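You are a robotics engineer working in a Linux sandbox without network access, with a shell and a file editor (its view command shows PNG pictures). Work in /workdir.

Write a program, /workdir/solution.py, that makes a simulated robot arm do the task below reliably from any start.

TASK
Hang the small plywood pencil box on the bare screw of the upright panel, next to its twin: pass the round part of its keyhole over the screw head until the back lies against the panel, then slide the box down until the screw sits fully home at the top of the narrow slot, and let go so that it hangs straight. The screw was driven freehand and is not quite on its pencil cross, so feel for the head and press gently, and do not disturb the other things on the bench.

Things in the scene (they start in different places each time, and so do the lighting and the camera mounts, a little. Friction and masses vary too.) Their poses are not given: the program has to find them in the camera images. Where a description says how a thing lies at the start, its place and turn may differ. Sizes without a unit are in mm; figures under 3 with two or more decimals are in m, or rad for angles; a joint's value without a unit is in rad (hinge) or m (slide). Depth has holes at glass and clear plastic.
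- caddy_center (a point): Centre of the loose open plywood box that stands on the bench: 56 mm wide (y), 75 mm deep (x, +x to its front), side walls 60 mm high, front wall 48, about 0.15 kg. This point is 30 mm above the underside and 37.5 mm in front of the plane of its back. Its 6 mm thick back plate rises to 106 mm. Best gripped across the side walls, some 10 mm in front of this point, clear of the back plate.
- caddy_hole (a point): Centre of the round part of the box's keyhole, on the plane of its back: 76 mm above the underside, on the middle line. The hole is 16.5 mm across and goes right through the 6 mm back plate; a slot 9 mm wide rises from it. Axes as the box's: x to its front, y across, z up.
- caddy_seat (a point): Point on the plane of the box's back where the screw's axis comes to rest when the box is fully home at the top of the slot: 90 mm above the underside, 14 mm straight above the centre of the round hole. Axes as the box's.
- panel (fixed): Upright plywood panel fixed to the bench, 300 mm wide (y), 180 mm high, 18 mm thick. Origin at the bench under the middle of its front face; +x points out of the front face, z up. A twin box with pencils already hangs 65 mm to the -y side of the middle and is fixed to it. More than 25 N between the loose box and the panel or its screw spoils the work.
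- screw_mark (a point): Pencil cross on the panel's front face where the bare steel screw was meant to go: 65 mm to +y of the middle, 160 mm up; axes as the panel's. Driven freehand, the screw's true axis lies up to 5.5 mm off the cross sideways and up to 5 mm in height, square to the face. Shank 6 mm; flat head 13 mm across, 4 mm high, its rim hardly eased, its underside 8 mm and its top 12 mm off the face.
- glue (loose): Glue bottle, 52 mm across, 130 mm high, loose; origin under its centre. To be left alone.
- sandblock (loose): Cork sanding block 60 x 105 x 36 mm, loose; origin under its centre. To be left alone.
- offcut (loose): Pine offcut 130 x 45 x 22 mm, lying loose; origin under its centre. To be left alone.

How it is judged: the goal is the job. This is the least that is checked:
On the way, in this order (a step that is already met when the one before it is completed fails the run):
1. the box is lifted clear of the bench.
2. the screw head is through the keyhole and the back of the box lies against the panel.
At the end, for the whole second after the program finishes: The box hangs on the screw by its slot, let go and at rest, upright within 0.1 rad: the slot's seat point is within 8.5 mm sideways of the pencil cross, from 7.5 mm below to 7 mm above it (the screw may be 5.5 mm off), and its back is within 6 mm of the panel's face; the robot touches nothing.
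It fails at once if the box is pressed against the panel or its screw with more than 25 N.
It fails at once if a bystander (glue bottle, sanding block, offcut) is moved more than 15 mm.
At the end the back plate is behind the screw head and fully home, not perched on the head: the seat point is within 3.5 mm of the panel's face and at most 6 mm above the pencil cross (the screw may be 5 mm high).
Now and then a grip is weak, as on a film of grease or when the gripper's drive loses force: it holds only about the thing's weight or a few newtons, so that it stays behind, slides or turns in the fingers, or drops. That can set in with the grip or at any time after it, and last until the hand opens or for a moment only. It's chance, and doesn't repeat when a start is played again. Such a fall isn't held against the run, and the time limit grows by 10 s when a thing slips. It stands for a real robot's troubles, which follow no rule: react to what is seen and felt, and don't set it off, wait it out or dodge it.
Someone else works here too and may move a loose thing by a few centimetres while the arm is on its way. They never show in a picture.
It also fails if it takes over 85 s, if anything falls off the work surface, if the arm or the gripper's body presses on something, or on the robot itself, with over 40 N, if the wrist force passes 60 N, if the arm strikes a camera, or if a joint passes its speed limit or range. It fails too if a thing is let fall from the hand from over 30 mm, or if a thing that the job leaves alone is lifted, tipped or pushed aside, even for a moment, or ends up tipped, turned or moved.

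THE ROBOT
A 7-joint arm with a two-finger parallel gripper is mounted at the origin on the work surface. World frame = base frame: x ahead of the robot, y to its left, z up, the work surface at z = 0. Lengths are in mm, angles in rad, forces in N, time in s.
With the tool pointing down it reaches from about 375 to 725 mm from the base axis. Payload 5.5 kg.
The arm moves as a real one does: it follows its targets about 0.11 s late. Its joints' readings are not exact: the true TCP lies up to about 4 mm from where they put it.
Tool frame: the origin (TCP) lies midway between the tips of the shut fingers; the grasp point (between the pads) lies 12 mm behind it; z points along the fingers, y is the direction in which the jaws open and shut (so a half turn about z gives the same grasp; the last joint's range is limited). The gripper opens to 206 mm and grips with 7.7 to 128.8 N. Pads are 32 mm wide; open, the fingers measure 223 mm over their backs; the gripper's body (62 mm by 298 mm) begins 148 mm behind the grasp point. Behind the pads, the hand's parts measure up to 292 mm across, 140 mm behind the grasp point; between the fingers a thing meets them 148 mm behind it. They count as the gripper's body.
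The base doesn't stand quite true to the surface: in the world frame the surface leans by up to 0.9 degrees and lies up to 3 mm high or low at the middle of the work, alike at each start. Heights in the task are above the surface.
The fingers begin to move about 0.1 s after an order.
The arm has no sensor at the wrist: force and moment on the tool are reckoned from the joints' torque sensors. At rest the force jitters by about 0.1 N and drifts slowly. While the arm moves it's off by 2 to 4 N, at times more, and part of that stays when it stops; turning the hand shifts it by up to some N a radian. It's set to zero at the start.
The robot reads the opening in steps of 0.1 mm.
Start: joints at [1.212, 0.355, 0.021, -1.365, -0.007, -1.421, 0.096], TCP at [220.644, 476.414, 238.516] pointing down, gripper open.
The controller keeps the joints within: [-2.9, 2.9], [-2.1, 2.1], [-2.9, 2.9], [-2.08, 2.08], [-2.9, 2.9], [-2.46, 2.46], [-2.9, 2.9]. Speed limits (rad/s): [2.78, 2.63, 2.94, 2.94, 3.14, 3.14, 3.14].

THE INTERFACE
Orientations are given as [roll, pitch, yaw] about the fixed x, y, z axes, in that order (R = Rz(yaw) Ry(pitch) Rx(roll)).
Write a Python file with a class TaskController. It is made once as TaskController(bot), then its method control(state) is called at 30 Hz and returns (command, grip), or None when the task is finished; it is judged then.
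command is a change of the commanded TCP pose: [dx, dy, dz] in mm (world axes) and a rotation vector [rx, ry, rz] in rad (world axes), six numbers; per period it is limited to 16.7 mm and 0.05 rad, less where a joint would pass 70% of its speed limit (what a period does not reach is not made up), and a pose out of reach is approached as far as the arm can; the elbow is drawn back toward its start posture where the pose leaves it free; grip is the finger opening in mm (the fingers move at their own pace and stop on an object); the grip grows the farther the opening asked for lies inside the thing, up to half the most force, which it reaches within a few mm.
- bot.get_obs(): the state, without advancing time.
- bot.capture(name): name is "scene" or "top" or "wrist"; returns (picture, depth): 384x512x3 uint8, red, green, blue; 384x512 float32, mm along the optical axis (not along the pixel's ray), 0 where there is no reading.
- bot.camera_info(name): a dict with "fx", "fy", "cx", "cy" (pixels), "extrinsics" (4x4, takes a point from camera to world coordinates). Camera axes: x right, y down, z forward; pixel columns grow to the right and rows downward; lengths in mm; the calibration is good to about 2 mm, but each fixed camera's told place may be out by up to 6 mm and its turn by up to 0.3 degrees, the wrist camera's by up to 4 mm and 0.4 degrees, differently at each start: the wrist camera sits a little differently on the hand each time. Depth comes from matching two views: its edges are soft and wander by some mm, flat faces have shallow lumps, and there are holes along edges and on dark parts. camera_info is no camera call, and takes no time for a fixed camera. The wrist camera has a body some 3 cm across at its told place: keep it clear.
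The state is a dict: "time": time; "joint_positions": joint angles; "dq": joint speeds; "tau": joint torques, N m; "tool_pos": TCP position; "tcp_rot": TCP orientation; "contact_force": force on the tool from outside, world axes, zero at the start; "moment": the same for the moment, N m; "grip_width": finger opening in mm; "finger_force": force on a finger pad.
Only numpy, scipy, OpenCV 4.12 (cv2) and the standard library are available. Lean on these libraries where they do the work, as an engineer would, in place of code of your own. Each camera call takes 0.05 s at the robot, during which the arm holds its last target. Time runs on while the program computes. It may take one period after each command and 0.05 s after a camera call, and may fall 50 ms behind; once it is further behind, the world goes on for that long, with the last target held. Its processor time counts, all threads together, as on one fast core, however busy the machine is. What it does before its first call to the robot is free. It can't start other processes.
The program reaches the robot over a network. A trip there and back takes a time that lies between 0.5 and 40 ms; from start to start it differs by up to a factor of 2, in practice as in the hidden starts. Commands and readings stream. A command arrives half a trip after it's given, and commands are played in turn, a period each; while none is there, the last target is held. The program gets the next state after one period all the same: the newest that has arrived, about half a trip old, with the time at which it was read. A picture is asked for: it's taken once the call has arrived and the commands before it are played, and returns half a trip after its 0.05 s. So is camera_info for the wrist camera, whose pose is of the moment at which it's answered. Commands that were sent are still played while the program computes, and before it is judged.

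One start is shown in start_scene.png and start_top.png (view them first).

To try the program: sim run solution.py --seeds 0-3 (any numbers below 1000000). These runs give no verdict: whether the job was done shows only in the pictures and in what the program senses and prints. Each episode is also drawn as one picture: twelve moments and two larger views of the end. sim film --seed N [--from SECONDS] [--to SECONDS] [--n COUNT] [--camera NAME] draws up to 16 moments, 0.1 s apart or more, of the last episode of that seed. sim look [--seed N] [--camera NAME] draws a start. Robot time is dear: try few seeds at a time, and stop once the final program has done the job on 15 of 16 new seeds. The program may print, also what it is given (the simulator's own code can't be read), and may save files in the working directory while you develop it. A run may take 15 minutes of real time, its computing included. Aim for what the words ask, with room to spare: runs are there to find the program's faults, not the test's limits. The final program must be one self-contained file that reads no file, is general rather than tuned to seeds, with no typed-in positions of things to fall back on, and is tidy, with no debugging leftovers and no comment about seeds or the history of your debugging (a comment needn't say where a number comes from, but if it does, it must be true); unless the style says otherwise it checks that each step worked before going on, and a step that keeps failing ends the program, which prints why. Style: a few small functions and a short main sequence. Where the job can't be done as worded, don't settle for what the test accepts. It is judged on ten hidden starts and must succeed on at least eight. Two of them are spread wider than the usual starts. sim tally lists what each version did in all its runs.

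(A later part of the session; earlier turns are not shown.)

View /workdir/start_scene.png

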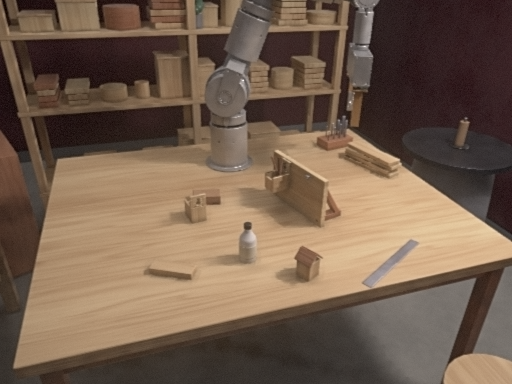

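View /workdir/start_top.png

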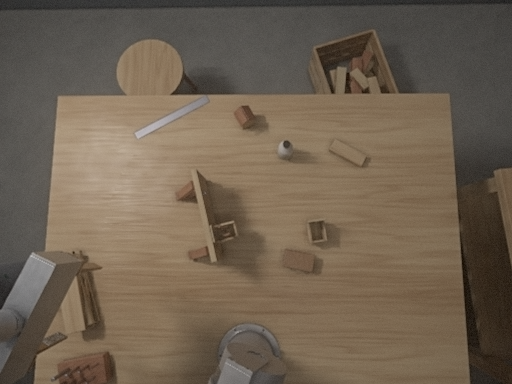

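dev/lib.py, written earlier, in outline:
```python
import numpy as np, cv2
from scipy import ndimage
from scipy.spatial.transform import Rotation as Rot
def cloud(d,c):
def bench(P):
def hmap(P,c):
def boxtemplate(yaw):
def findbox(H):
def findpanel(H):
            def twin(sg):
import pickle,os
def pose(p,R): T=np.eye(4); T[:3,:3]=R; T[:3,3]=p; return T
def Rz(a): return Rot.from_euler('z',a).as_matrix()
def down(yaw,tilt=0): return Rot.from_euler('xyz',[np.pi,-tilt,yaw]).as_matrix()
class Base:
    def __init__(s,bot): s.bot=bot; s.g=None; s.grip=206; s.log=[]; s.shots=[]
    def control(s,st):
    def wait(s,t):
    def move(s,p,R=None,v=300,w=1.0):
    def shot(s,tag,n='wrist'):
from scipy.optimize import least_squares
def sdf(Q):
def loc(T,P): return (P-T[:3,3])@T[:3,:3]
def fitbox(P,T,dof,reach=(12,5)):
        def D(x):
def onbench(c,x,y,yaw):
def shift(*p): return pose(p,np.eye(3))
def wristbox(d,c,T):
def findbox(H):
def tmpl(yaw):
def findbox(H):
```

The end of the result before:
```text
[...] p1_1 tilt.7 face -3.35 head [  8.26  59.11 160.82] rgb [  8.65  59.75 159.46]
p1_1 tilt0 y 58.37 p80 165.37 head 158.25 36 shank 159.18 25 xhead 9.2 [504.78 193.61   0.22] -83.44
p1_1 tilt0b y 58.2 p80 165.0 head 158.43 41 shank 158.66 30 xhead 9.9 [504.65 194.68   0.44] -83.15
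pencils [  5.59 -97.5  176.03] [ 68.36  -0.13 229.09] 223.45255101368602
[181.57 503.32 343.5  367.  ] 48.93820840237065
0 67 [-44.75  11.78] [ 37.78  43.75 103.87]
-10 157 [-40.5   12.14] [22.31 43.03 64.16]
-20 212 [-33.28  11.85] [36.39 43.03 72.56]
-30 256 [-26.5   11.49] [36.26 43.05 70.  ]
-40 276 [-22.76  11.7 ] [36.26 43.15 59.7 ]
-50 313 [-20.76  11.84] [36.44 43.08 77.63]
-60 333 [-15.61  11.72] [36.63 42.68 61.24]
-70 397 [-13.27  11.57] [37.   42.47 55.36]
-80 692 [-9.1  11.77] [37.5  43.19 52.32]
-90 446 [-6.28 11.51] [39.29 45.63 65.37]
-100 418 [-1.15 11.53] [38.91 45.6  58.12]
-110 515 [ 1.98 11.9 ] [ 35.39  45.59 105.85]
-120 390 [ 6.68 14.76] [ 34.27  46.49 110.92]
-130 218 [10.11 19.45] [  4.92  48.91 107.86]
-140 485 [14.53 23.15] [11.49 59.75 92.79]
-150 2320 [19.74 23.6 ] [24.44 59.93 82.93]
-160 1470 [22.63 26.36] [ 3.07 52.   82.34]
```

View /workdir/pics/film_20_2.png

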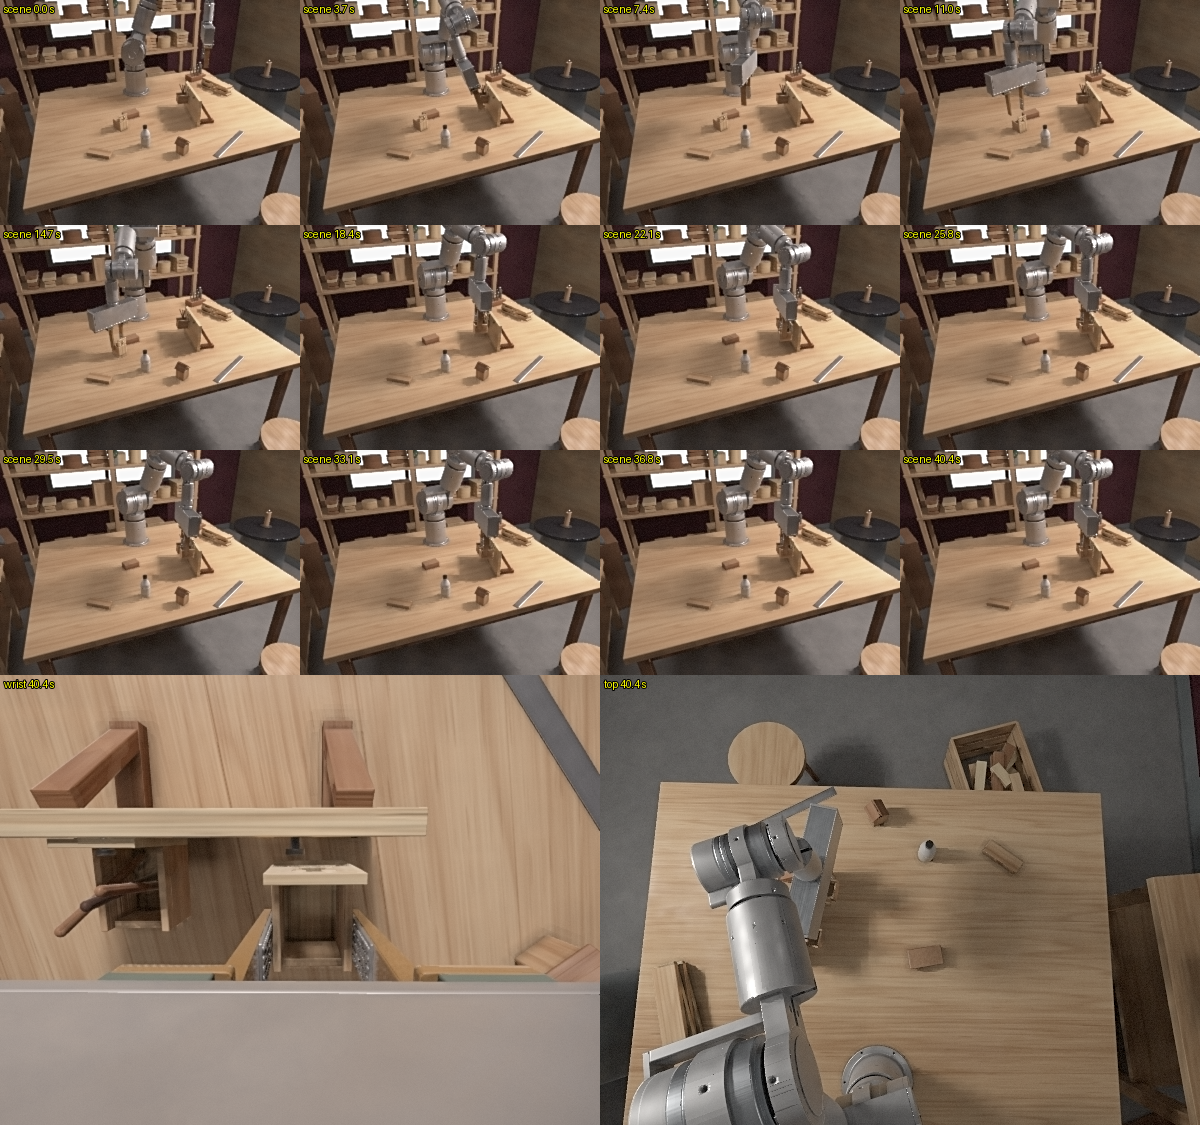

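```bash
cd /workdir; cat > dev/kin.py <<'E'
import sys; sys.path.insert(0,'dev')
from lib import *
np.set_printoptions(precision=2,suppress=True,linewidth=200)
log=sum([pickle.load(open(f'dev/{f}.pkl','rb'))[1] for f in ('p2_0','p1_1')],[])
q=np.array([l[0]['joint_positions'] for l in log])[::5]; p=np.array([l[0]['tool_pos'] for l in log])[::5]; Rm=Rot.from_euler('xyz',[l[0]['tcp_rot'] for l in log][::5])
def chain(q,sg):
    R=np.eye(3); Rs=[]
    for i,(ax,s_) in enumerate(zip('zyzyzyz',sg)):
        R=R@Rot.from_euler(ax,q[i]*s_).as_matrix(); Rs.append(R)
    return Rs
sg=[1,1,1,-1,1,-1,1]
Rs=np.array([chain(a,sg) for a in q]); d=Rot.from_matrix(Rs[:,-1]).inv()*Rm; print(d.mean().as_rotvec(),(d*d.mean().inv()).magnitude().max())
A=np.concatenate([Rs[:,i] for i in (0,1,2,3,4,5,6)],2).reshape(-1,21); x=np.linalg.lstsq(A,p.ravel(),rcond=1e-7)[0]; print(x.reshape(7,3),abs(A@x-p.ravel()).max())
X=x.reshape(7,3)
def fk(q): R=chain(q,sg); return sum(r@v for r,v in zip(R,X))
for z in (30,120,200,260,300):
    rs=[]
    for q4 in np.linspace(-2.08,0,60):
        f=least_squares(lambda a:fk([0,a[0],0,q4,0,-(np.pi-a[0]+q4),0])[2]-z,[.6]); 
        if abs(f.fun[0])<.1: rs.append(np.hypot(*fk([0,f.x[0],0,q4,0,-(np.pi-f.x[0]+q4),0])[:2]))
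    print(z,min(rs),max(rs))
E
python3 dev/kin.py
```

```text
[0.   0.   3.14] 9.056920643037945e-16
[[  0.    49.9  332.98]
 [  0.    49.9  229.14]
 [ -0.   -41.34 229.14]
 [ -0.   -41.34 182.73]
 [ -0.   -31.9  182.73]
 [ -0.   -31.9  234.62]
 [ -0.     0.   234.62]] 9.094947017729282e-13
30 393.4786211419136 808.1260716620895
120 341.75813859474204 784.2454639333283
200 263.43315147441314 753.4184413060257
260 159.51747645866845 723.6630069998056
300 50.545722508649426 700.276622271514
```

```bash
cd /workdir; cat > solution.py <<'E'
"""Hang the plywood pencil box on the bare screw of the panel.

The top camera finds the panel and the box roughly. The box is gripped with the
wrist camera over its back plate, so that one picture shows both the held box
and the screw and the camera's mounting error cancels. The rest is done by feel.

Poses are 4x4 matrices, in mm. The box's frame has its origin in the middle of
the lower edge of its back, x to its front, z up.
"""
from collections import deque, namedtuple
from itertools import product

import cv2
import numpy as np
from scipy import ndimage
from scipy.optimize import least_squares
from scipy.spatial.transform import Rotation

DT = 1 / 30
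X, Y, Z = np.eye(3)

# Solids, as lists of slabs: (low corner, high corner).
BOX = np.array([[(0, -28, 0), (6, 28, 106)], [(0, 22, 0), (75, 28, 60)], [(0, -28, 0), (75, -22, 60)],
                [(69, -28, 0), (75, 28, 48)], [(0, -28, 0), (75, 28, 6)]], float)
PANEL = np.array([[(-18, -150, 0), (0, 150, 180)],
                  [(0, -105, 70), (75, -25, 230)]], float)  # the twin with its pencils
CENTRE = np.array([37.5, 0, 30])
HOLE = np.array([0, 0, 76.0])
SLOT = 14.0            # from the hole's centre up to the seat
HEAD = 12.0            # top of the screw head, off the panel's face
CROSS = np.array([0, 65, 160.0])

GRIP_X, GRIP_Z = 36.0, 34.0   # TCP in the box's frame: about over its centre of mass
OPEN, SHUT, EMPTY = 80.0, 40.0, 50.0
TRAVEL_Z = 255.0       # TCP height that clears everything on the bench
LANE = 135.0           # the box's centre travels at least this far in front of the panel
RUN_UP = 28.0          # gap from which the box is pushed on, so the joints are past their stiction
TOUCH = 5.0            # N
FEEL = [(0, 0), (0, 0), (0, 2), (0, -2), (2, 0), (-2, 0), (2, 2), (-2, -2), (2, -2), (-2, 2)]

CELL, MAP_ORIGIN, MAP_SHAPE = 4.0, np.array([100.0, -620.0]), (210, 310)
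MAP_XY = np.moveaxis(np.indices(MAP_SHAPE), 0, -1) * CELL + MAP_ORIGIN

View = namedtuple("View", "points tool")


class Failure(Exception):
    """The job cannot go on."""


class Setback(Exception):
    """A step did not work, and the job is taken up again from the pick."""


# ---------------------------------------------------------------- geometry

def pose(position=(0, 0, 0), rotvec=(0, 0, 0)):
    T = np.eye(4)
    T[:3, :3], T[:3, 3] = Rotation.from_rotvec(rotvec).as_matrix(), position
    return T


inv = np.linalg.inv


def to_world(T, points):
    return np.asarray(points) @ T[:3, :3].T + T[:3, 3]


def to_local(T, points):
    return (np.asarray(points) - T[:3, 3]) @ T[:3, :3]


def about(point, rotvec):
    return pose(point, rotvec) @ pose(-np.asarray(point))


def angle(T):
    return Rotation.from_matrix(T[:3, :3]).magnitude()


def heading(T):
    """Yaw of a frame whose y axis is about level."""
    return np.arctan2(-T[0, 1], T[1, 1])


def wrap(a):
    return (a + np.pi) % (2 * np.pi) - np.pi


def within(points, low, high):
    return points[((points > low) & (points < high)).all(axis=1)]


def thin(points, count):
    return points[::max(1, len(points) // count)]


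def distance(slabs, points):
    """Signed distance of each point from a solid."""
    q = np.abs(points[:, None] - slabs.mean(axis=1)) - (slabs[:, 1] - slabs[:, 0]) / 2
    return (np.linalg.norm(np.maximum(q, 0), axis=2) + np.minimum(q.max(axis=2), 0)).min(axis=1)


def on_bench(bench, xy, yaw):
    """A frame that stands on the bench plane z = bench . (x, y, 1)."""
    return pose([*xy, bench @ [*xy, 1]], (bench[1], -bench[0], 0)) @ pose(rotvec=yaw * Z)


def hand_down(xy, z, yaw):
    return pose([*xy, z], yaw * Z) @ pose(rotvec=np.pi * X)


def twist(hand):
    """The hand's yaw relative to its bearing from the base: what the last joint has to turn."""
    return wrap(heading(hand) + np.pi - np.arctan2(hand[1, 3], hand[0, 3]))


def reachable(hand):
    shoulder_to_wrist = np.linalg.norm(to_world(hand, -469 * Z) - 333 * Z)
    return 430 < shoulder_to_wrist < 805 and abs(twist(hand) - 0.1) < 2.68


def path(start, goal):
    """Poses from start to goal, swung round the base and never through the last joint's stop."""
    def polar(T):
        return np.array([np.arctan2(T[1, 3], T[0, 3]), np.hypot(*T[:2, 3]), T[2, 3], twist(T)])

    def level(bearing, radius, z, turn):
        return hand_down(radius * np.array([np.cos(bearing), np.sin(bearing)]), z, bearing + turn)

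    a, b = polar(start), polar(goal)
    lean_a, lean_b = (Rotation.from_matrix(level(*p)[:3, :3].T @ T[:3, :3]).as_rotvec()
                      for p, T in ((a, start), (b, goal)))
    return lambda u: level(*(a + u * (b - a))) @ pose(rotvec=lean_a + u * (lean_b - lean_a))


# -------------------------------------------------------------- perception

def unproject(depth, camera):
    v, u = np.indices(depth.shape)
    rays = np.dstack([(u - camera["cx"]) / camera["fx"], (v - camera["cy"]) / camera["fy"], np.ones(depth.shape)])
    return to_world(np.asarray(camera["extrinsics"]), rays * depth[..., None])


def fit_bench(points):
    points = thin(within(points, (100, -500, -35), (950, 500, 35)), 5000)
    A, keep = np.c_[points[:, :2], np.ones(len(points))], np.ones(len(points), bool)
    for tolerance in (10, 6, 4, 4):
        bench = np.linalg.lstsq(A[keep], points[keep, 2], rcond=None)[0]
        keep = np.abs(A @ bench - points[:, 2]) < tolerance
    return bench


def height_map(points, bench):
    """Height above the bench in each cell, and which cells were seen."""
    cells = np.round((points[:, :2] - MAP_ORIGIN) / CELL).astype(int)
    inside = ((cells >= 0) & (cells < MAP_SHAPE)).all(axis=1)
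    above = (points[:, 2] - points[:, :2] @ bench[:2] - bench[2]).astype(np.float32)
    heights = np.full(MAP_SHAPE, -20, np.float32)
    np.maximum.at(heights, tuple(cells[inside].T), above[inside])
    gap, nearest = ndimage.distance_transform_edt(heights == -20, return_indices=True)
    return heights[tuple(nearest)], gap < 2


def find_panel(heights, bench):
    """The panel is the 300 mm strip that is 180 mm high; its front is the side with the twin."""
    labels, count = ndimage.label((heights > 160) & (heights < 200))
    for label in range(1, count + 1):
        strip = MAP_XY[labels == label]
        if len(strip) < 150:
            continue
        dx, dy, *middle = cv2.fitLine(strip.astype(np.float32), cv2.DIST_WELSCH, 0, 0.01, 0.01).ravel()
        along = (strip - middle) @ (dx, dy)
        if abs(np.ptp(along) - 300) > 35:
            continue
        middle = middle + np.array([dx, dy]) * (along.min() + along.max()) / 2
        sides = [on_bench(bench, middle, np.arctan2(dy, dx) + turn) @ pose(9 * X) for turn in (np.pi / 2, -np.pi / 2)]
        return max(sides, key=lambda T: heights[np.linalg.norm(MAP_XY - to_world(T, (45, -65, 0))[:2], axis=2) < 20].mean())
    raise Failure("the panel is not in the top picture")


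def box_template(yaw):
    """The standing box as soft depth shows it from above, and the cells to compare."""
    grid = np.moveaxis(np.mgrid[-60:61, -60:61, 0:1], 0, -1).astype(float)[:, :, 0]
    x, y, _ = np.moveaxis(np.abs(to_local(pose(rotvec=yaw * Z), grid) + 100 * X), -1, 0)
    x -= 100
    outside = np.maximum(np.abs(x) - 37.5, y - 28)
    heights = np.select([outside > 3, x < -28.5, y > 19, x > 28.5], [0, 90, 60, 48], 6).astype(np.float32)
    return yaw, cv2.GaussianBlur(heights, (0, 0), 4)[::4, ::4].copy(), (outside < 15)[::4, ::4].astype(np.float32)


TEMPLATES = [box_template(yaw) for yaw in np.arange(24) * np.pi / 12]


def match_box(heights, bench):
    """Rough pose of the thing that looks most like the standing box: hollow, and high enough."""
    unlike = (np.maximum(ndimage.uniform_filter(heights, 3) - 10, 0)
              + np.maximum(45 - ndimage.maximum_filter(heights, 21), 0))[15:-15, 15:-15] / 2
    costs = np.array([np.sqrt(np.abs(cv2.matchTemplate(heights, shape, cv2.TM_SQDIFF, mask=mask)) / mask.sum())
                      for _, shape, mask in TEMPLATES]) + unlike
    k, i, j = np.unravel_index(costs.argmin(), costs.shape)
    return on_bench(bench, MAP_XY[i + 15, j + 15], TEMPLATES[k][0]) @ pose(-CENTRE[0] * X)


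def fit_box(points, box, free):
    """Refine the box's pose along the free axes (x, y, z, roll, pitch, yaw); None if it is not there."""
    def moved(values):
        step = np.zeros(6)
        step[free] = values
        return pose(step[:3]) @ about(CENTRE, step[3:] / 50)

    for margin in (12, 5):
        near = thin(within(to_local(box, points), np.array([0, -28, 0]) - margin, np.array([75, 28, 106]) + margin), 1500)
        if len(near) < 200:
            return None
        fit = least_squares(lambda values: distance(BOX, to_local(moved(values), near)), np.zeros(len(free)),
                            loss="cauchy", f_scale=margin / 5, max_nfev=12, ftol=1e-4)
        box = box @ moved(fit.x)
    on_box = to_local(moved(fit.x), near)[np.abs(fit.fun) < 2.5]
    found = len(on_box) > 0.7 * len(near) and np.mean(on_box[:, 2] > 85) > 0.02 and np.mean(on_box[:, 0] > 40) > 0.05
    return box if found else None


def track_box(points, box):
    """The pose of a box that was at `box` and may have slid or turned between the fingers."""
    near = thin(within(to_local(box, points), (-50, -27, -40), (120, 27, 120)), 300)
    slips = [pose((dx, 0, dz)) @ about((GRIP_X, 0, GRIP_Z + 12), pitch * Y)
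             for dx, dz, pitch in product((0, -12, 12), (0, -10, -20, 10), (0, -0.2, 0.2, -0.4, 0.4, -0.7, 0.7))]
    slip = min(slips, key=lambda T: np.minimum(np.abs(distance(BOX, to_local(T, near))), 6).sum())
    return fit_box(points, box @ slip, [0, 1, 2, 3, 4, 5])


def refine_panel(points, panel):
    """Correct the panel's frame from a close view of the bench and of the panel's top edge."""
    panel = on_bench(fit_bench(points), panel[:2, 3], heading(panel))
    for margin in (20, 3, 1.5):
        edge = within(to_local(panel, points), (-18 - margin, -20, 177), (margin, 135, 183))
        if len(edge) < 500:
            raise Failure("the panel's top edge is not in the wrist picture")
        slope, middle = np.polyfit(edge[:, 1], edge[:, 0], 1)
        panel = panel @ pose((middle + 9, 0, np.median(edge[:, 2]) - 180), -slope * Z)
    return panel


def find_screw(points, panel):
    """Frame on the screw's axis at the panel's face, from a view from above; None if it is not seen."""
    screw = within(to_local(panel, points), CROSS + (3, -24, -10), CROSS + (HEAD + 2, 24, 14))
    head = screw[screw[:, 0] > 8]
    if len(head) < 20:
        return None
    crown = np.percentile(head[:, 2], 80)
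    y = screw[(screw[:, 2] > crown - 6) & (screw[:, 0] > 5), 1].mean()
    shank = within(screw, (3, y - 1.5, 0), (7, y + 1.5, crown + 1))
    if len(shank) < 5:
        return None
    # Soft depth rounds off both radii: the head's 6.5 mm and the shank's 3 mm read a little less.
    return panel @ pose((0, y, (crown - 5.4 + np.median(shank[:, 2]) - 2.5) / 2))


def off_panel(points, panel):
    """The points that belong neither to the bench nor to the panel."""
    local = to_local(panel, points)
    return points[(local[:, 2] > 8) & (distance(PANEL[:1], local) > 2.5)]


# ---------------------------------------------------------------- planning

def grip_pose(lean=0.0, height=GRIP_Z, flipped=False):
    """The hand in the box's frame. Unflipped, the wrist camera is over the back plate."""
    return pose((GRIP_X, 0, height), lean * Y) @ pose(rotvec=np.pi * (X if flipped else Y))


def hand_shape(opening):
    inner, outer = opening / 2, opening / 2 + 9
    return np.array([[(-16, inner, -140), (16, outer, 0)], [(-16, -outer, -140), (16, -inner, 0)],
                     [(-31, -149, -260), (31, 149, -152)]])


def choose_grip(box, points, panel):
    """The best grip within reach that leaves the hand room: (grip, opening, fit for hanging)."""
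    fixed = np.vstack([np.mgrid[tuple(slice(a, b + 1, 6) for a, b in slab.T)].reshape(3, -1).T for slab in PANEL])
    others = off_panel(points, panel)
    others = others[distance(BOX, to_local(box, others)) > 8]
    obstacles = np.vstack([thin(others, 6000), to_world(panel, fixed)])
    for room, lean, flipped, height, opening in product(
            (7, 3), (0, 0.3, -0.3, 0.55, -0.55), (False, True), (GRIP_Z, GRIP_Z + 10), (OPEN, OPEN - 10)):
        grip = grip_pose(lean, height, flipped)
        if reachable(box @ grip) and reachable(box @ grip @ pose(-90 * Z)):
            near = within(to_local(box @ grip, obstacles), (-50, -170, -280), (50, 170, 20))
            if np.sum(distance(hand_shape(opening), near) < room) < 3:
                return grip, opening, lean == 0 and not flipped
    raise Failure("there is no room to grip the box")


def free_spot(heights, panel, near):
    """The nearest place on the bench where the box can be set down and gripped again."""
    room = ndimage.distance_transform_edt(ndimage.median_filter(heights, 3) < 14) * CELL
    radius = np.linalg.norm(MAP_XY, axis=2)
    ahead = (MAP_XY - panel[:2, 3]) @ panel[:2, 0]
    spots = MAP_XY[(room > 72) & (radius > 440) & (radius < 670) & (ahead > LANE)]
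    if not len(spots):
        raise Failure("there is no free place to set the box down")
    return spots[np.linalg.norm(spots - near, axis=1).argmin()]


def carry_height(heights, panel, start, goal):
    """Height of the box's underside that clears the loose things along the way."""
    way = path(start, goal)
    close = np.any([np.linalg.norm(MAP_XY - way(u)[:2, 3], axis=2) < 110 for u in np.linspace(0, 1, 12)], axis=0)
    loose = (MAP_XY - panel[:2, 3]) @ panel[:2, 0] > 95
    tallest = np.max(heights[close & loose], initial=0)
    return 155.0 if tallest > 65 else CROSS[2] - HOLE[2]


# --------------------------------------------------------------------- arm

class Arm:
    """Motion and sensing. The generator methods yield once per control period."""

    def __init__(self, bot):
        self.bot = bot
        self.sense(bot.get_obs())
        self.target = self.sent = self.pose
        self.opening, self.holding = OPEN, False
        self.camera_mount = inv(self.pose) @ bot.camera_info("wrist")["extrinsics"]

    def sense(self, state):
        self.pose = pose(state["tool_pos"], Rotation.from_euler("xyz", state["tcp_rot"]).as_rotvec())
        self.force, self.width = np.asarray(state["contact_force"]), state["grip_width"]

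    def command(self):
        turn = Rotation.from_matrix(self.target[:3, :3] @ self.sent[:3, :3].T).as_rotvec()
        step, self.sent = self.target[:3, 3] - self.sent[:3, 3], self.target
        return np.r_[step, turn], self.opening

    def tick(self):
        yield
        if self.holding and self.width < EMPTY:
            self.holding = False
            raise Setback("the box has left the fingers")

    def wait(self, seconds):
        for _ in range(round(seconds / DT)):
            yield from self.tick()

    def creep(self, velocity):
        self.target = pose(velocity * DT) @ self.target
        yield from self.tick()

    def move(self, goal, speed=400.0):
        """Move smoothly to a pose, at no more than `speed`; stop on a knock."""
        way, force = path(self.target, goal), self.force
        steps = [inv(way(u)) @ way(u + 0.25) for u in (0, 0.25, 0.5, 0.75)]
        seconds = 2 * np.pi * max(max(np.linalg.norm(T[:3, 3]) / speed, angle(T) / 1.3) for T in steps)
        count = int(max(seconds, 0.4) / DT) + 1
        for u in (1 - np.cos(np.pi * np.arange(1, count + 1) / count)) / 2:
            self.target = way(u)
            yield from self.tick()
            if np.linalg.norm(self.force - force) > 16:
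                self.target = self.pose
                raise Setback("the hand met something on its way")

    def settle(self, tolerance=1.5):
        """Wait until the arm stands at its target; if it cannot get there, count from where it is."""
        errors = deque([np.inf], maxlen=6)
        for _ in range(round(1.5 / DT)):
            yield from self.tick()
            errors.append(np.linalg.norm(self.pose[:3, 3] - self.target[:3, 3]))
            if max(errors) < tolerance:
                return
        if min(errors) > 4:
            self.target = self.sent = self.pose

    def rise(self, z):
        if self.target[2, 3] < z:
            goal = pose((z - self.target[2, 3]) * Z) @ self.target
            while np.hypot(*goal[:2, 3]) > 600 and np.linalg.norm(to_world(goal, -469 * Z) - 333 * Z) > 805:
                goal[:2, 3] *= 0.99
            yield from self.move(goal, 250)

    def fingers(self, opening):
        """Open or shut the fingers and wait until they have stopped."""
        self.opening, self.holding = opening, False
        widths = deque(maxlen=5)
        yield from self.wait(0.25)
        for _ in range(round(2 / DT)):
            yield from self.tick()
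            widths.append(self.width)
            if len(widths) == 5 and np.ptp(widths) < 0.25:
                return

    def look(self, frames=1):
        """What the wrist camera sees, without the hand itself."""
        clouds, tools = [], []
        for _ in range(frames):
            depth = self.bot.capture("wrist")[1]
            camera = self.bot.camera_info("wrist")
            tools.append(camera["extrinsics"] @ inv(self.camera_mount))
            points = unproject(depth, camera)
            x, y, z = np.moveaxis(to_local(tools[-1], points), -1, 0)
            finger = (np.abs(x) < 22) & (np.abs(y) > self.width / 2 - 3) & (np.abs(y) < self.width / 2 + 16) & (z < 6)
            hand = (depth > 0) & (finger | (np.abs(x) < 40) & (z < -110))
            clouds.append(points[(depth > 0) & ~ndimage.binary_dilation(hand, iterations=3)])
        return View(np.vstack(clouds), tools[frames // 2])


# -------------------------------------------------------------------- task

class TaskController:
    def __init__(self, bot):
        self.bot, self.arm, self.steps = bot, Arm(bot), self.main()
        self.home = self.arm.pose
        self.bench = self.panel = self.heights = None
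        self.box = None    # where the box was last known to be
        self.grip = None   # the hand in the held box's frame

    def control(self, state):
        self.arm.sense(state)
        try:
            next(self.steps)
        except StopIteration:
            return None
        except Failure as reason:
            print(f"Stopped: {reason}.")
            return None
        return self.arm.command()

    def main(self):
        self.survey()
        for _ in range(6):
            try:
                if self.arm.holding:
                    yield from self.set_down(heading(self.box))
                if not (yield from self.pick()):
                    yield from self.set_down(heading(self.panel))
                    continue
                screw = yield from self.present()
                screw = yield from self.pass_over_head(screw)
                yield from self.slide_home(screw)
                yield from self.let_go(screw)
                print("The box hangs on the screw.")
                return
            except Setback as reason:
                print(f"Setback: {reason}.")
                yield from self.back_off()
        if self.arm.holding:
            yield from self.set_down(heading(self.box))
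        raise Failure("too many setbacks")

    def survey(self):
        """Find the bench, the panel and the box in the top camera."""
        depth = self.bot.capture("top")[1]
        points = unproject(depth, self.bot.camera_info("top"))[depth > 0]
        self.bench = fit_bench(points)
        self.heights = height_map(points, self.bench)[0]
        self.panel = find_panel(self.heights, self.bench)
        self.box = match_box(self.heights, self.bench)

    def see_standing_box(self):
        """Measure the box on the bench with the wrist camera and bring the height map up to date."""
        view = self.arm.look()
        self.bench = fit_bench(view.points)
        heights, seen = height_map(view.points, self.bench)
        self.heights = np.where(seen, heights, self.heights)
        rough = match_box(cv2.GaussianBlur(heights, (0, 0), 1), self.bench)
        points = off_panel(view.points, self.panel)
        return fit_box(points[to_local(rough, points)[:, 2] > 20], rough, [0, 1, 5]), view

    def see_held_box(self, frames=1):
        """Measure the box in the hand. Returns the view and how far the box has slipped, in mm."""
        view = self.arm.look(frames)
        expected = view.tool @ inv(self.grip)
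        box = track_box(off_panel(view.points, self.panel), expected)
        if box is None:
            raise Setback("the box does not sit in the fingers as it did")
        self.box, self.grip = box, inv(box) @ view.tool
        marks = np.array([HOLE, 75 * X])
        return view, np.linalg.norm(to_world(box, marks) - to_world(expected, marks), axis=1).max()

    def check_grip(self, frames=1):
        view, slip = self.see_held_box(frames)
        if slip > 3:
            raise Setback(f"the box has slipped {slip:.0f} mm in the fingers")
        return view

    def locate(self):
        """Look down on the box from travelling height."""
        for _ in range(2):
            centre = to_world(self.box, CENTRE)[:2]
            bearing = np.arctan2(centre[1], centre[0])
            yaw = bearing + np.clip(wrap(heading(self.box) + np.pi - bearing), -2.4, 2.4)
            above = centre - 45 * np.array([np.cos(yaw), np.sin(yaw)])
            yield from self.arm.rise(TRAVEL_Z)
            yield from self.arm.move(hand_down(above * min(1, 670 / np.linalg.norm(above)), TRAVEL_Z, yaw), 500)
            yield from self.arm.settle(4)
            box, view = self.see_standing_box()
            if box is not None:
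                return box, view
            yield from self.arm.move(pose((TRAVEL_Z - self.home[2, 3]) * Z) @ self.home, 500)
            yield from self.arm.settle(4)
            self.survey()
        raise Failure("the box is not seen standing on the bench")

    def pick(self):
        """Grip and lift the box. Returns whether the grip is one it can be hung with."""
        arm = self.arm
        self.box, view = yield from self.locate()
        grip, arm.opening, good = choose_grip(self.box, view.points, self.panel)
        hover = self.box @ grip @ pose(-90 * Z)
        if abs(twist(hover) - twist(arm.target)) > 0.6:
            yield from arm.move(hand_down(arm.target[:2, 3], TRAVEL_Z, heading(hover) + np.pi))
        yield from arm.move(hover, 300)
        yield from arm.settle(2)
        box, _ = self.see_standing_box()
        if box is None or np.abs(to_local(self.box, to_world(box, BOX[0])) - BOX[0]).max() > 7:
            raise Setback("the box is no longer where it was")
        self.box = box
        yield from arm.move(box @ grip @ pose(-30 * Z), 150)
        yield from arm.move(box @ grip, 70)
        yield from arm.settle(2)
        yield from arm.fingers(SHUT)
        if abs(arm.width - 56) > 3:
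            raise Setback(f"the fingers shut to {arm.width:.0f} mm, not on the side walls")
        arm.holding, self.grip = True, grip
        self.heights[np.linalg.norm(MAP_XY - to_world(box, CENTRE)[:2], axis=2) < 56] = 0
        if good:
            self.see_held_box()
        yield from arm.move(self.in_lane(pose(45 * Z) @ arm.target), 150)
        if good:
            yield from arm.settle(3)
            self.check_grip()
        return good

    def in_lane(self, hand):
        """The hand's pose, moved out from the panel far enough to pass the twin."""
        short = LANE - to_local(self.panel, hand[:3, 3])[0]
        return pose(max(short, 0) * self.panel[:3, 0]) @ hand

    def carry(self, box):
        """Take the held box over the loose things to above the given pose."""
        arm, goal = self.arm, box @ self.grip
        z = to_world(self.panel, (0, 0, carry_height(self.heights, self.panel, arm.target, goal)))[2] + self.grip[2, 3]
        yield from arm.rise(z)
        yield from arm.move(pose((z - goal[2, 3]) * Z) @ goal, 280)

    def present(self):
        """Hold the box in front of the screw. Returns the screw's frame."""
        yield from self.carry(self.panel @ pose(CROSS - HOLE + (LANE - GRIP_X) * X))
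        yield from self.arm.move(self.panel @ pose(CROSS - HOLE + 42 * X) @ self.grip, 150)
        yield from self.arm.settle(2.5)
        return self.see_screw(2)

    def see_screw(self, frames):
        for _ in range(3):
            view = self.check_grip(frames)
            self.panel = refine_panel(view.points, self.panel)
            screw = find_screw(view.points, self.panel)
            if screw is not None:
                return screw
        raise Setback("the screw is not in the wrist picture")

    def hole(self, screw):
        """Where the round hole's centre is now, in the screw's frame."""
        return to_local(screw, to_world(self.arm.pose @ inv(self.grip), HOLE))

    def pass_over_head(self, screw):
        """Aim the hole at the head and press until the back lies on the panel, feeling round if need be."""
        for offset in FEEL:
            yield from self.arm.move(screw @ pose(np.r_[RUN_UP, offset] - HOLE) @ self.grip, 60)
            yield from self.arm.settle(1.2)
            screw = self.see_screw(3)
            yield from self.arm.move(screw @ pose(np.r_[RUN_UP - 2, offset] - HOLE) @ self.grip, 20)
            yield from self.press(screw, np.array(offset))
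            self.see_held_box() if self.hole(screw)[0] < 3 else self.check_grip()
            if self.hole(screw)[0] < 3:
                return screw
            print(f"The box met the screw head {self.hole(screw)[0]:.1f} mm off the panel.")
        raise Setback("the hole does not go over the screw head")

    def press(self, screw, offset):
        """Creep toward the panel along the screw's axis until something is felt."""
        arm, axes, zero = self.arm, screw[:3, :3], self.arm.force
        for _ in range(round(9 / DT)):
            gap, error = self.hole(screw)[0], offset - self.hole(screw)[1:]
            force = (arm.force - zero) @ axes
            if force[0] > TOUCH or np.linalg.norm(force) > 2 * TOUCH or gap < -3:
                break
            if gap > HEAD + 3:
                zero = zero + 0.15 * (arm.force - zero)
            if gap > HEAD:
                wait_for_aim = gap < HEAD + 3.5 and np.linalg.norm(error) > 0.7
                velocity = np.r_[-1.5 if wait_for_aim else -7, 1.3 * np.clip(error, -0.6, 0.6)]
            else:
                velocity = np.r_[-6, give_way(force[1:])]
            yield from arm.creep(axes @ velocity)
        arm.target = pose(0.7 * axes[:, 0]) @ arm.target
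        self.zero = zero
        yield from arm.wait(0.2)

    def slide_home(self, screw):
        """Slide the box down the panel, lightly pressed on, until the top of the slot meets the screw."""
        arm, axes, start = self.arm, screw[:3, :3], self.hole(screw)
        for _ in range(round(7 / DT)):
            hole, force = self.hole(screw), (arm.force - self.zero) @ axes
            if force[2] > min(TOUCH + 0.5 * max(force[0], 0), 2 * TOUCH) or hole[2] < -SLOT - 4:
                break
            lean = np.clip(0.4 * (force[0] - 3), -0.7 if hole[0] > start[0] - 1 else 0, 2)
            yield from arm.creep(axes @ (lean, give_way(force[1]), -7 if hole[2] > 5 - SLOT else -3.5))
        arm.target = pose(0.5 * axes[:, 2]) @ arm.target
        yield from arm.wait(0.2)
        self.see_held_box()
        if not is_home(self.box, screw):
            raise Setback("the box stopped short of home")

    def let_go(self, screw):
        yield from self.arm.fingers(OPEN)
        yield from self.arm.move(pose(55 * screw[:3, 2]) @ self.arm.target, 100)
        yield from self.arm.settle(2)
        box = track_box(off_panel(self.arm.look(2).points, self.panel), self.box)
        if box is None or not is_home(box, screw):
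            raise Setback("the box does not hang as it should")

    def back_off(self):
        """After a setback: clear the panel, with the box or without it."""
        arm = self.arm
        if arm.holding:
            try:
                yield from arm.move(self.in_lane(arm.target), 60)
                return
            except Setback as reason:
                print(f"Setback: {reason}.")
        if self.grip is not None:
            self.box = arm.pose @ inv(self.grip)
        self.grip = None
        yield from arm.fingers(OPEN)

    def set_down(self, yaw):
        """Stand the box on a free place, facing `yaw`, and let go."""
        arm = self.arm
        spot = free_spot(self.heights, self.panel, arm.target[:2, 3])
        self.box = on_bench(self.bench, spot, yaw) @ pose(-GRIP_X * X)
        goal = self.box @ self.grip
        if np.linalg.norm(spot - arm.target[:2, 3]) > 15 or angle(inv(goal) @ arm.target) > 0.5:
            yield from self.carry(self.box)
        yield from arm.move(pose(15 * Z) @ goal, 120)
        yield from arm.settle(2)
        zero = arm.force
        while (arm.force - zero)[2] < TOUCH and arm.pose[2, 3] > goal[2, 3] - 10:
            yield from arm.creep(-12 * Z)
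        arm.target = pose(Z) @ arm.target
        self.grip = None
        yield from arm.fingers(OPEN)
        yield from arm.move(arm.target @ pose(-60 * Z), 200)


def give_way(force):
    """Sideways speed that relieves a force beyond the sensing's noise."""
    return np.clip(0.6 * (force - np.clip(force, -2.5, 2.5)), -3, 3)


def is_home(box, screw):
    relative = inv(screw) @ box
    seat = to_world(relative, HOLE + SLOT * Z)
    return seat[0] < 4 and abs(seat[1]) < 3.5 and abs(seat[2]) < 2.5 and angle(relative) < 0.09
E
cat > dev/tail.py <<'E'

# ======== development wrapper ========
import pickle, os, time as _time, traceback
np.set_printoptions(precision=2, suppress=True, linewidth=200)
_TC = TaskController
class _Bot:
    def __init__(s, b): s.b=b; s.shots=[]; s.t=0; s.stage=''
    def get_obs(s): return s.b.get_obs()
    def capture(s, n):
        r=s.b.capture(n); s.shots.append(dict(tag=f'{s.stage}',t=s.t,n=n,im=r[0],d=r[1])); return r
    def camera_info(s, n):
        c=s.b.camera_info(n)
        if s.shots: s.shots[-1]['c']=c
        return c
_print=print
_now=[0]
def print(*a): _print(f'[{_now[0]:.1f}]',*a)
class TaskController(_TC):
    def __init__(s, bot):
        s.w=_Bot(bot); s.log=[]; s.notes=[]; _TC.__init__(s, s.w); s.key=int(abs(bot.camera_info('top')['extrinsics'][0][3])*1000)%100000
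        print('key',s.key)
    def save(s): pickle.dump((s.w.shots,s.log,s.notes,s.arm.camera_mount),open(f'dev/run_{s.key}.pkl','wb'))
    def control(s, st):
        _now[0]=s.w.t=st['time']
        try: r=_TC.control(s, st)
        except Exception: _print(traceback.format_exc()); r=None
        s.log.append((st,s.arm.target,s.w.stage))
        if r is None or np.linalg.norm(st['contact_force'])>24 or st['time']>83: s.save()
        return r
    def press(s, screw, offset):
        s.w.stage='press'; s.notes.append(('press',_now[0],screw,s.grip,s.panel)); e=None; fm=0
        for _ in _TC.press(s, screw, offset):
            h=s.hole(screw)
            if e is None and h[0]<12.3: e=h
            yield
        print('press: screw',to_local(s.panel,screw[:3,3])[1:],'entry',e,'end',s.hole(screw),'F',(s.arm.force-s.zero)@screw[:3,:3])
    def slide_home(s, screw):
        s.w.stage='slide'; print('on panel',s.hole(screw))
        try: yield from _TC.slide_home(s, screw)
        finally: print('slid: hole',s.hole(screw),'F',(s.arm.force-s.zero)@screw[:3,:3],'seen seat',to_world(inv(screw)@s.box,(0,0,90)),'tilt',Rotation.from_matrix((inv(screw)@s.box)[:3,:3]).as_rotvec(degrees=True))
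        s.w.stage='letgo'
    def pick(s):
        s.w.stage='pick'; r=yield from _TC.pick(s); print('picked',r,s.box[:3,3],round(heading(s.box),2),'grip',s.grip[:3,3]); s.w.stage='carry'; return r
    def set_down(s,*a):
        s.w.stage='down'; yield from _TC.set_down(s,*a); print('set down',s.box[:3,3])
    def see_held_box(s,frames=1):
        r=_TC.see_held_box(s,frames)
        if r[1]>1.2: print('  slip',round(r[1],1),s.w.stage)
        return r
_is_home=is_home
def is_home(box,screw):
    r=inv(screw)@box; print('  home?',to_world(r,(0,0,90)),round(angle(r),3)); return _is_home(box,screw)
E
cat > dev/go.sh <<'E'
#!/bin/bash
cd /workdir; cat solution.py dev/tail.py $2 > dev/dbg.py; sim run dev/dbg.py --seeds $1
E
chmod +x dev/go.sh
python3 - <<'E'
import sys,glob,pickle,time; sys.path.insert(0,'/workdir')
from solution import *
np.set_printoptions(precision=2,suppress=True,linewidth=200)
for f in sorted(glob.glob('dev/p0_*.pkl')+glob.glob('dev/top_*.pkl')):
    (im,d),c=pickle.load(open(f,'rb'))['top']; t=time.time(); P=unproject(d,c)[d>0]; b=fit_bench(P); H=height_map(P,b)[0]; pn=find_panel(H,b); B=match_box(H,b)
    g=choose_grip(B,P[:0],pn)
    print(pn[:3,3],round(heading(pn),2),to_world(B,CENTRE),round(heading(B)%6.283,2),g[1:],round(twist(B@g[0]),2),round(twist(pn@pose(CROSS)@grip_pose()),2),to_local(pn,B[:3,3]),round(time.time()-t,2))
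E
```

```text
[592.77 230.04 -11.83] -1.24 [ 568.3  -288.18   15.31] 2.62 (80.0, True) -0.05 1.59 [ 509.48 -169.22    0.  ] 0.17
[516.06 233.54   3.41] -1.75 [ 496.15 -236.05   32.78] 3.66 (80.0, True) 0.97 1.07 [440.99  94.3    0.  ] 0.16
[505.2  190.31  10.2 ] -1.45 [ 412.27 -227.92   42.14] 4.19 (80.0, True) 1.55 1.42 [ 373.82 -121.13   -0.  ] 0.16
[536.52 196.57  -2.1 ] -1.77 [660.27 -80.06  26.3 ] 1.57 (80.0, True) -1.45 1.13 [283.96 182.36   0.  ] 0.17
[344.32 263.72   3.79] -1.77 [ 416.38 -207.99   33.02] 2.09 (80.0, True) -0.58 0.88 [476.22 188.7    0.  ] 0.16
[480.92 166.7   -0.31] -1.77 [ 508.22 -208.12   28.02] 5.76 (80.0, False) -0.14 1.16 [350.02  64.95   0.  ] 0.16
[439.35 248.89  -6.55] -1.74 [ 572.34 -312.1    20.09] 1.83 (80.0, True) -0.81 1.01 [563.61 243.24   0.  ] 0.17
[577.85 109.48  10.24] -1.74 [ 548.15 -292.17   38.07] 4.19 (80.0, True) 1.53 1.3 [365.58  51.36   0.  ] 0.16
[565.01 262.48   2.67] -1.29 [ 652.27 -132.     31.92] 2.62 (80.0, True) -0.32 1.48 [430.15   0.68   0.  ] 0.16
[562.54  54.22   0.77] -1.72 [ 492.31 -160.14   30.47] 5.5 (80.0, True) 2.67 1.41 [199.96 -68.3    0.  ] 0.16
[515.97 229.18  -5.74] -1.76 [ 548.24 -104.06   23.29] 5.76 (80.0, False) -0.34 1.08 [309.12  57.54   0.  ] 0.17
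[451.43 219.64   5.12] -1.63 [ 568.15 -176.02   34.25] 4.19 (80.0, True) 1.35 1.18 [355.17 155.1    0.  ] 0.16
[533.98 256.06  -4.68] -1.7 [ 632.18 -296.12   22.51] 4.45 (80.0, True) 1.74 1.1 [498.17 171.86   0.  ] 0.16
[494.7  209.85  -2.44] -1.48 [440.33 -67.87  29.38] 3.14 (80.0, True) 0.15 1.35 [275.34 -41.08  -0.  ] 0.16
[503.74  57.49  -2.43] -1.59 [ 624.21 -211.93   27.34] 1.05 (80.0, True) -1.76 1.52 [300.35 106.2    0.  ] 0.16
[598.03 103.24  -2.66] -1.57 [ 488.33 -280.09   27.46] 3.93 (80.0, True) 1.3 1.47 [356.54 -84.29  -0.  ] 0.16
```

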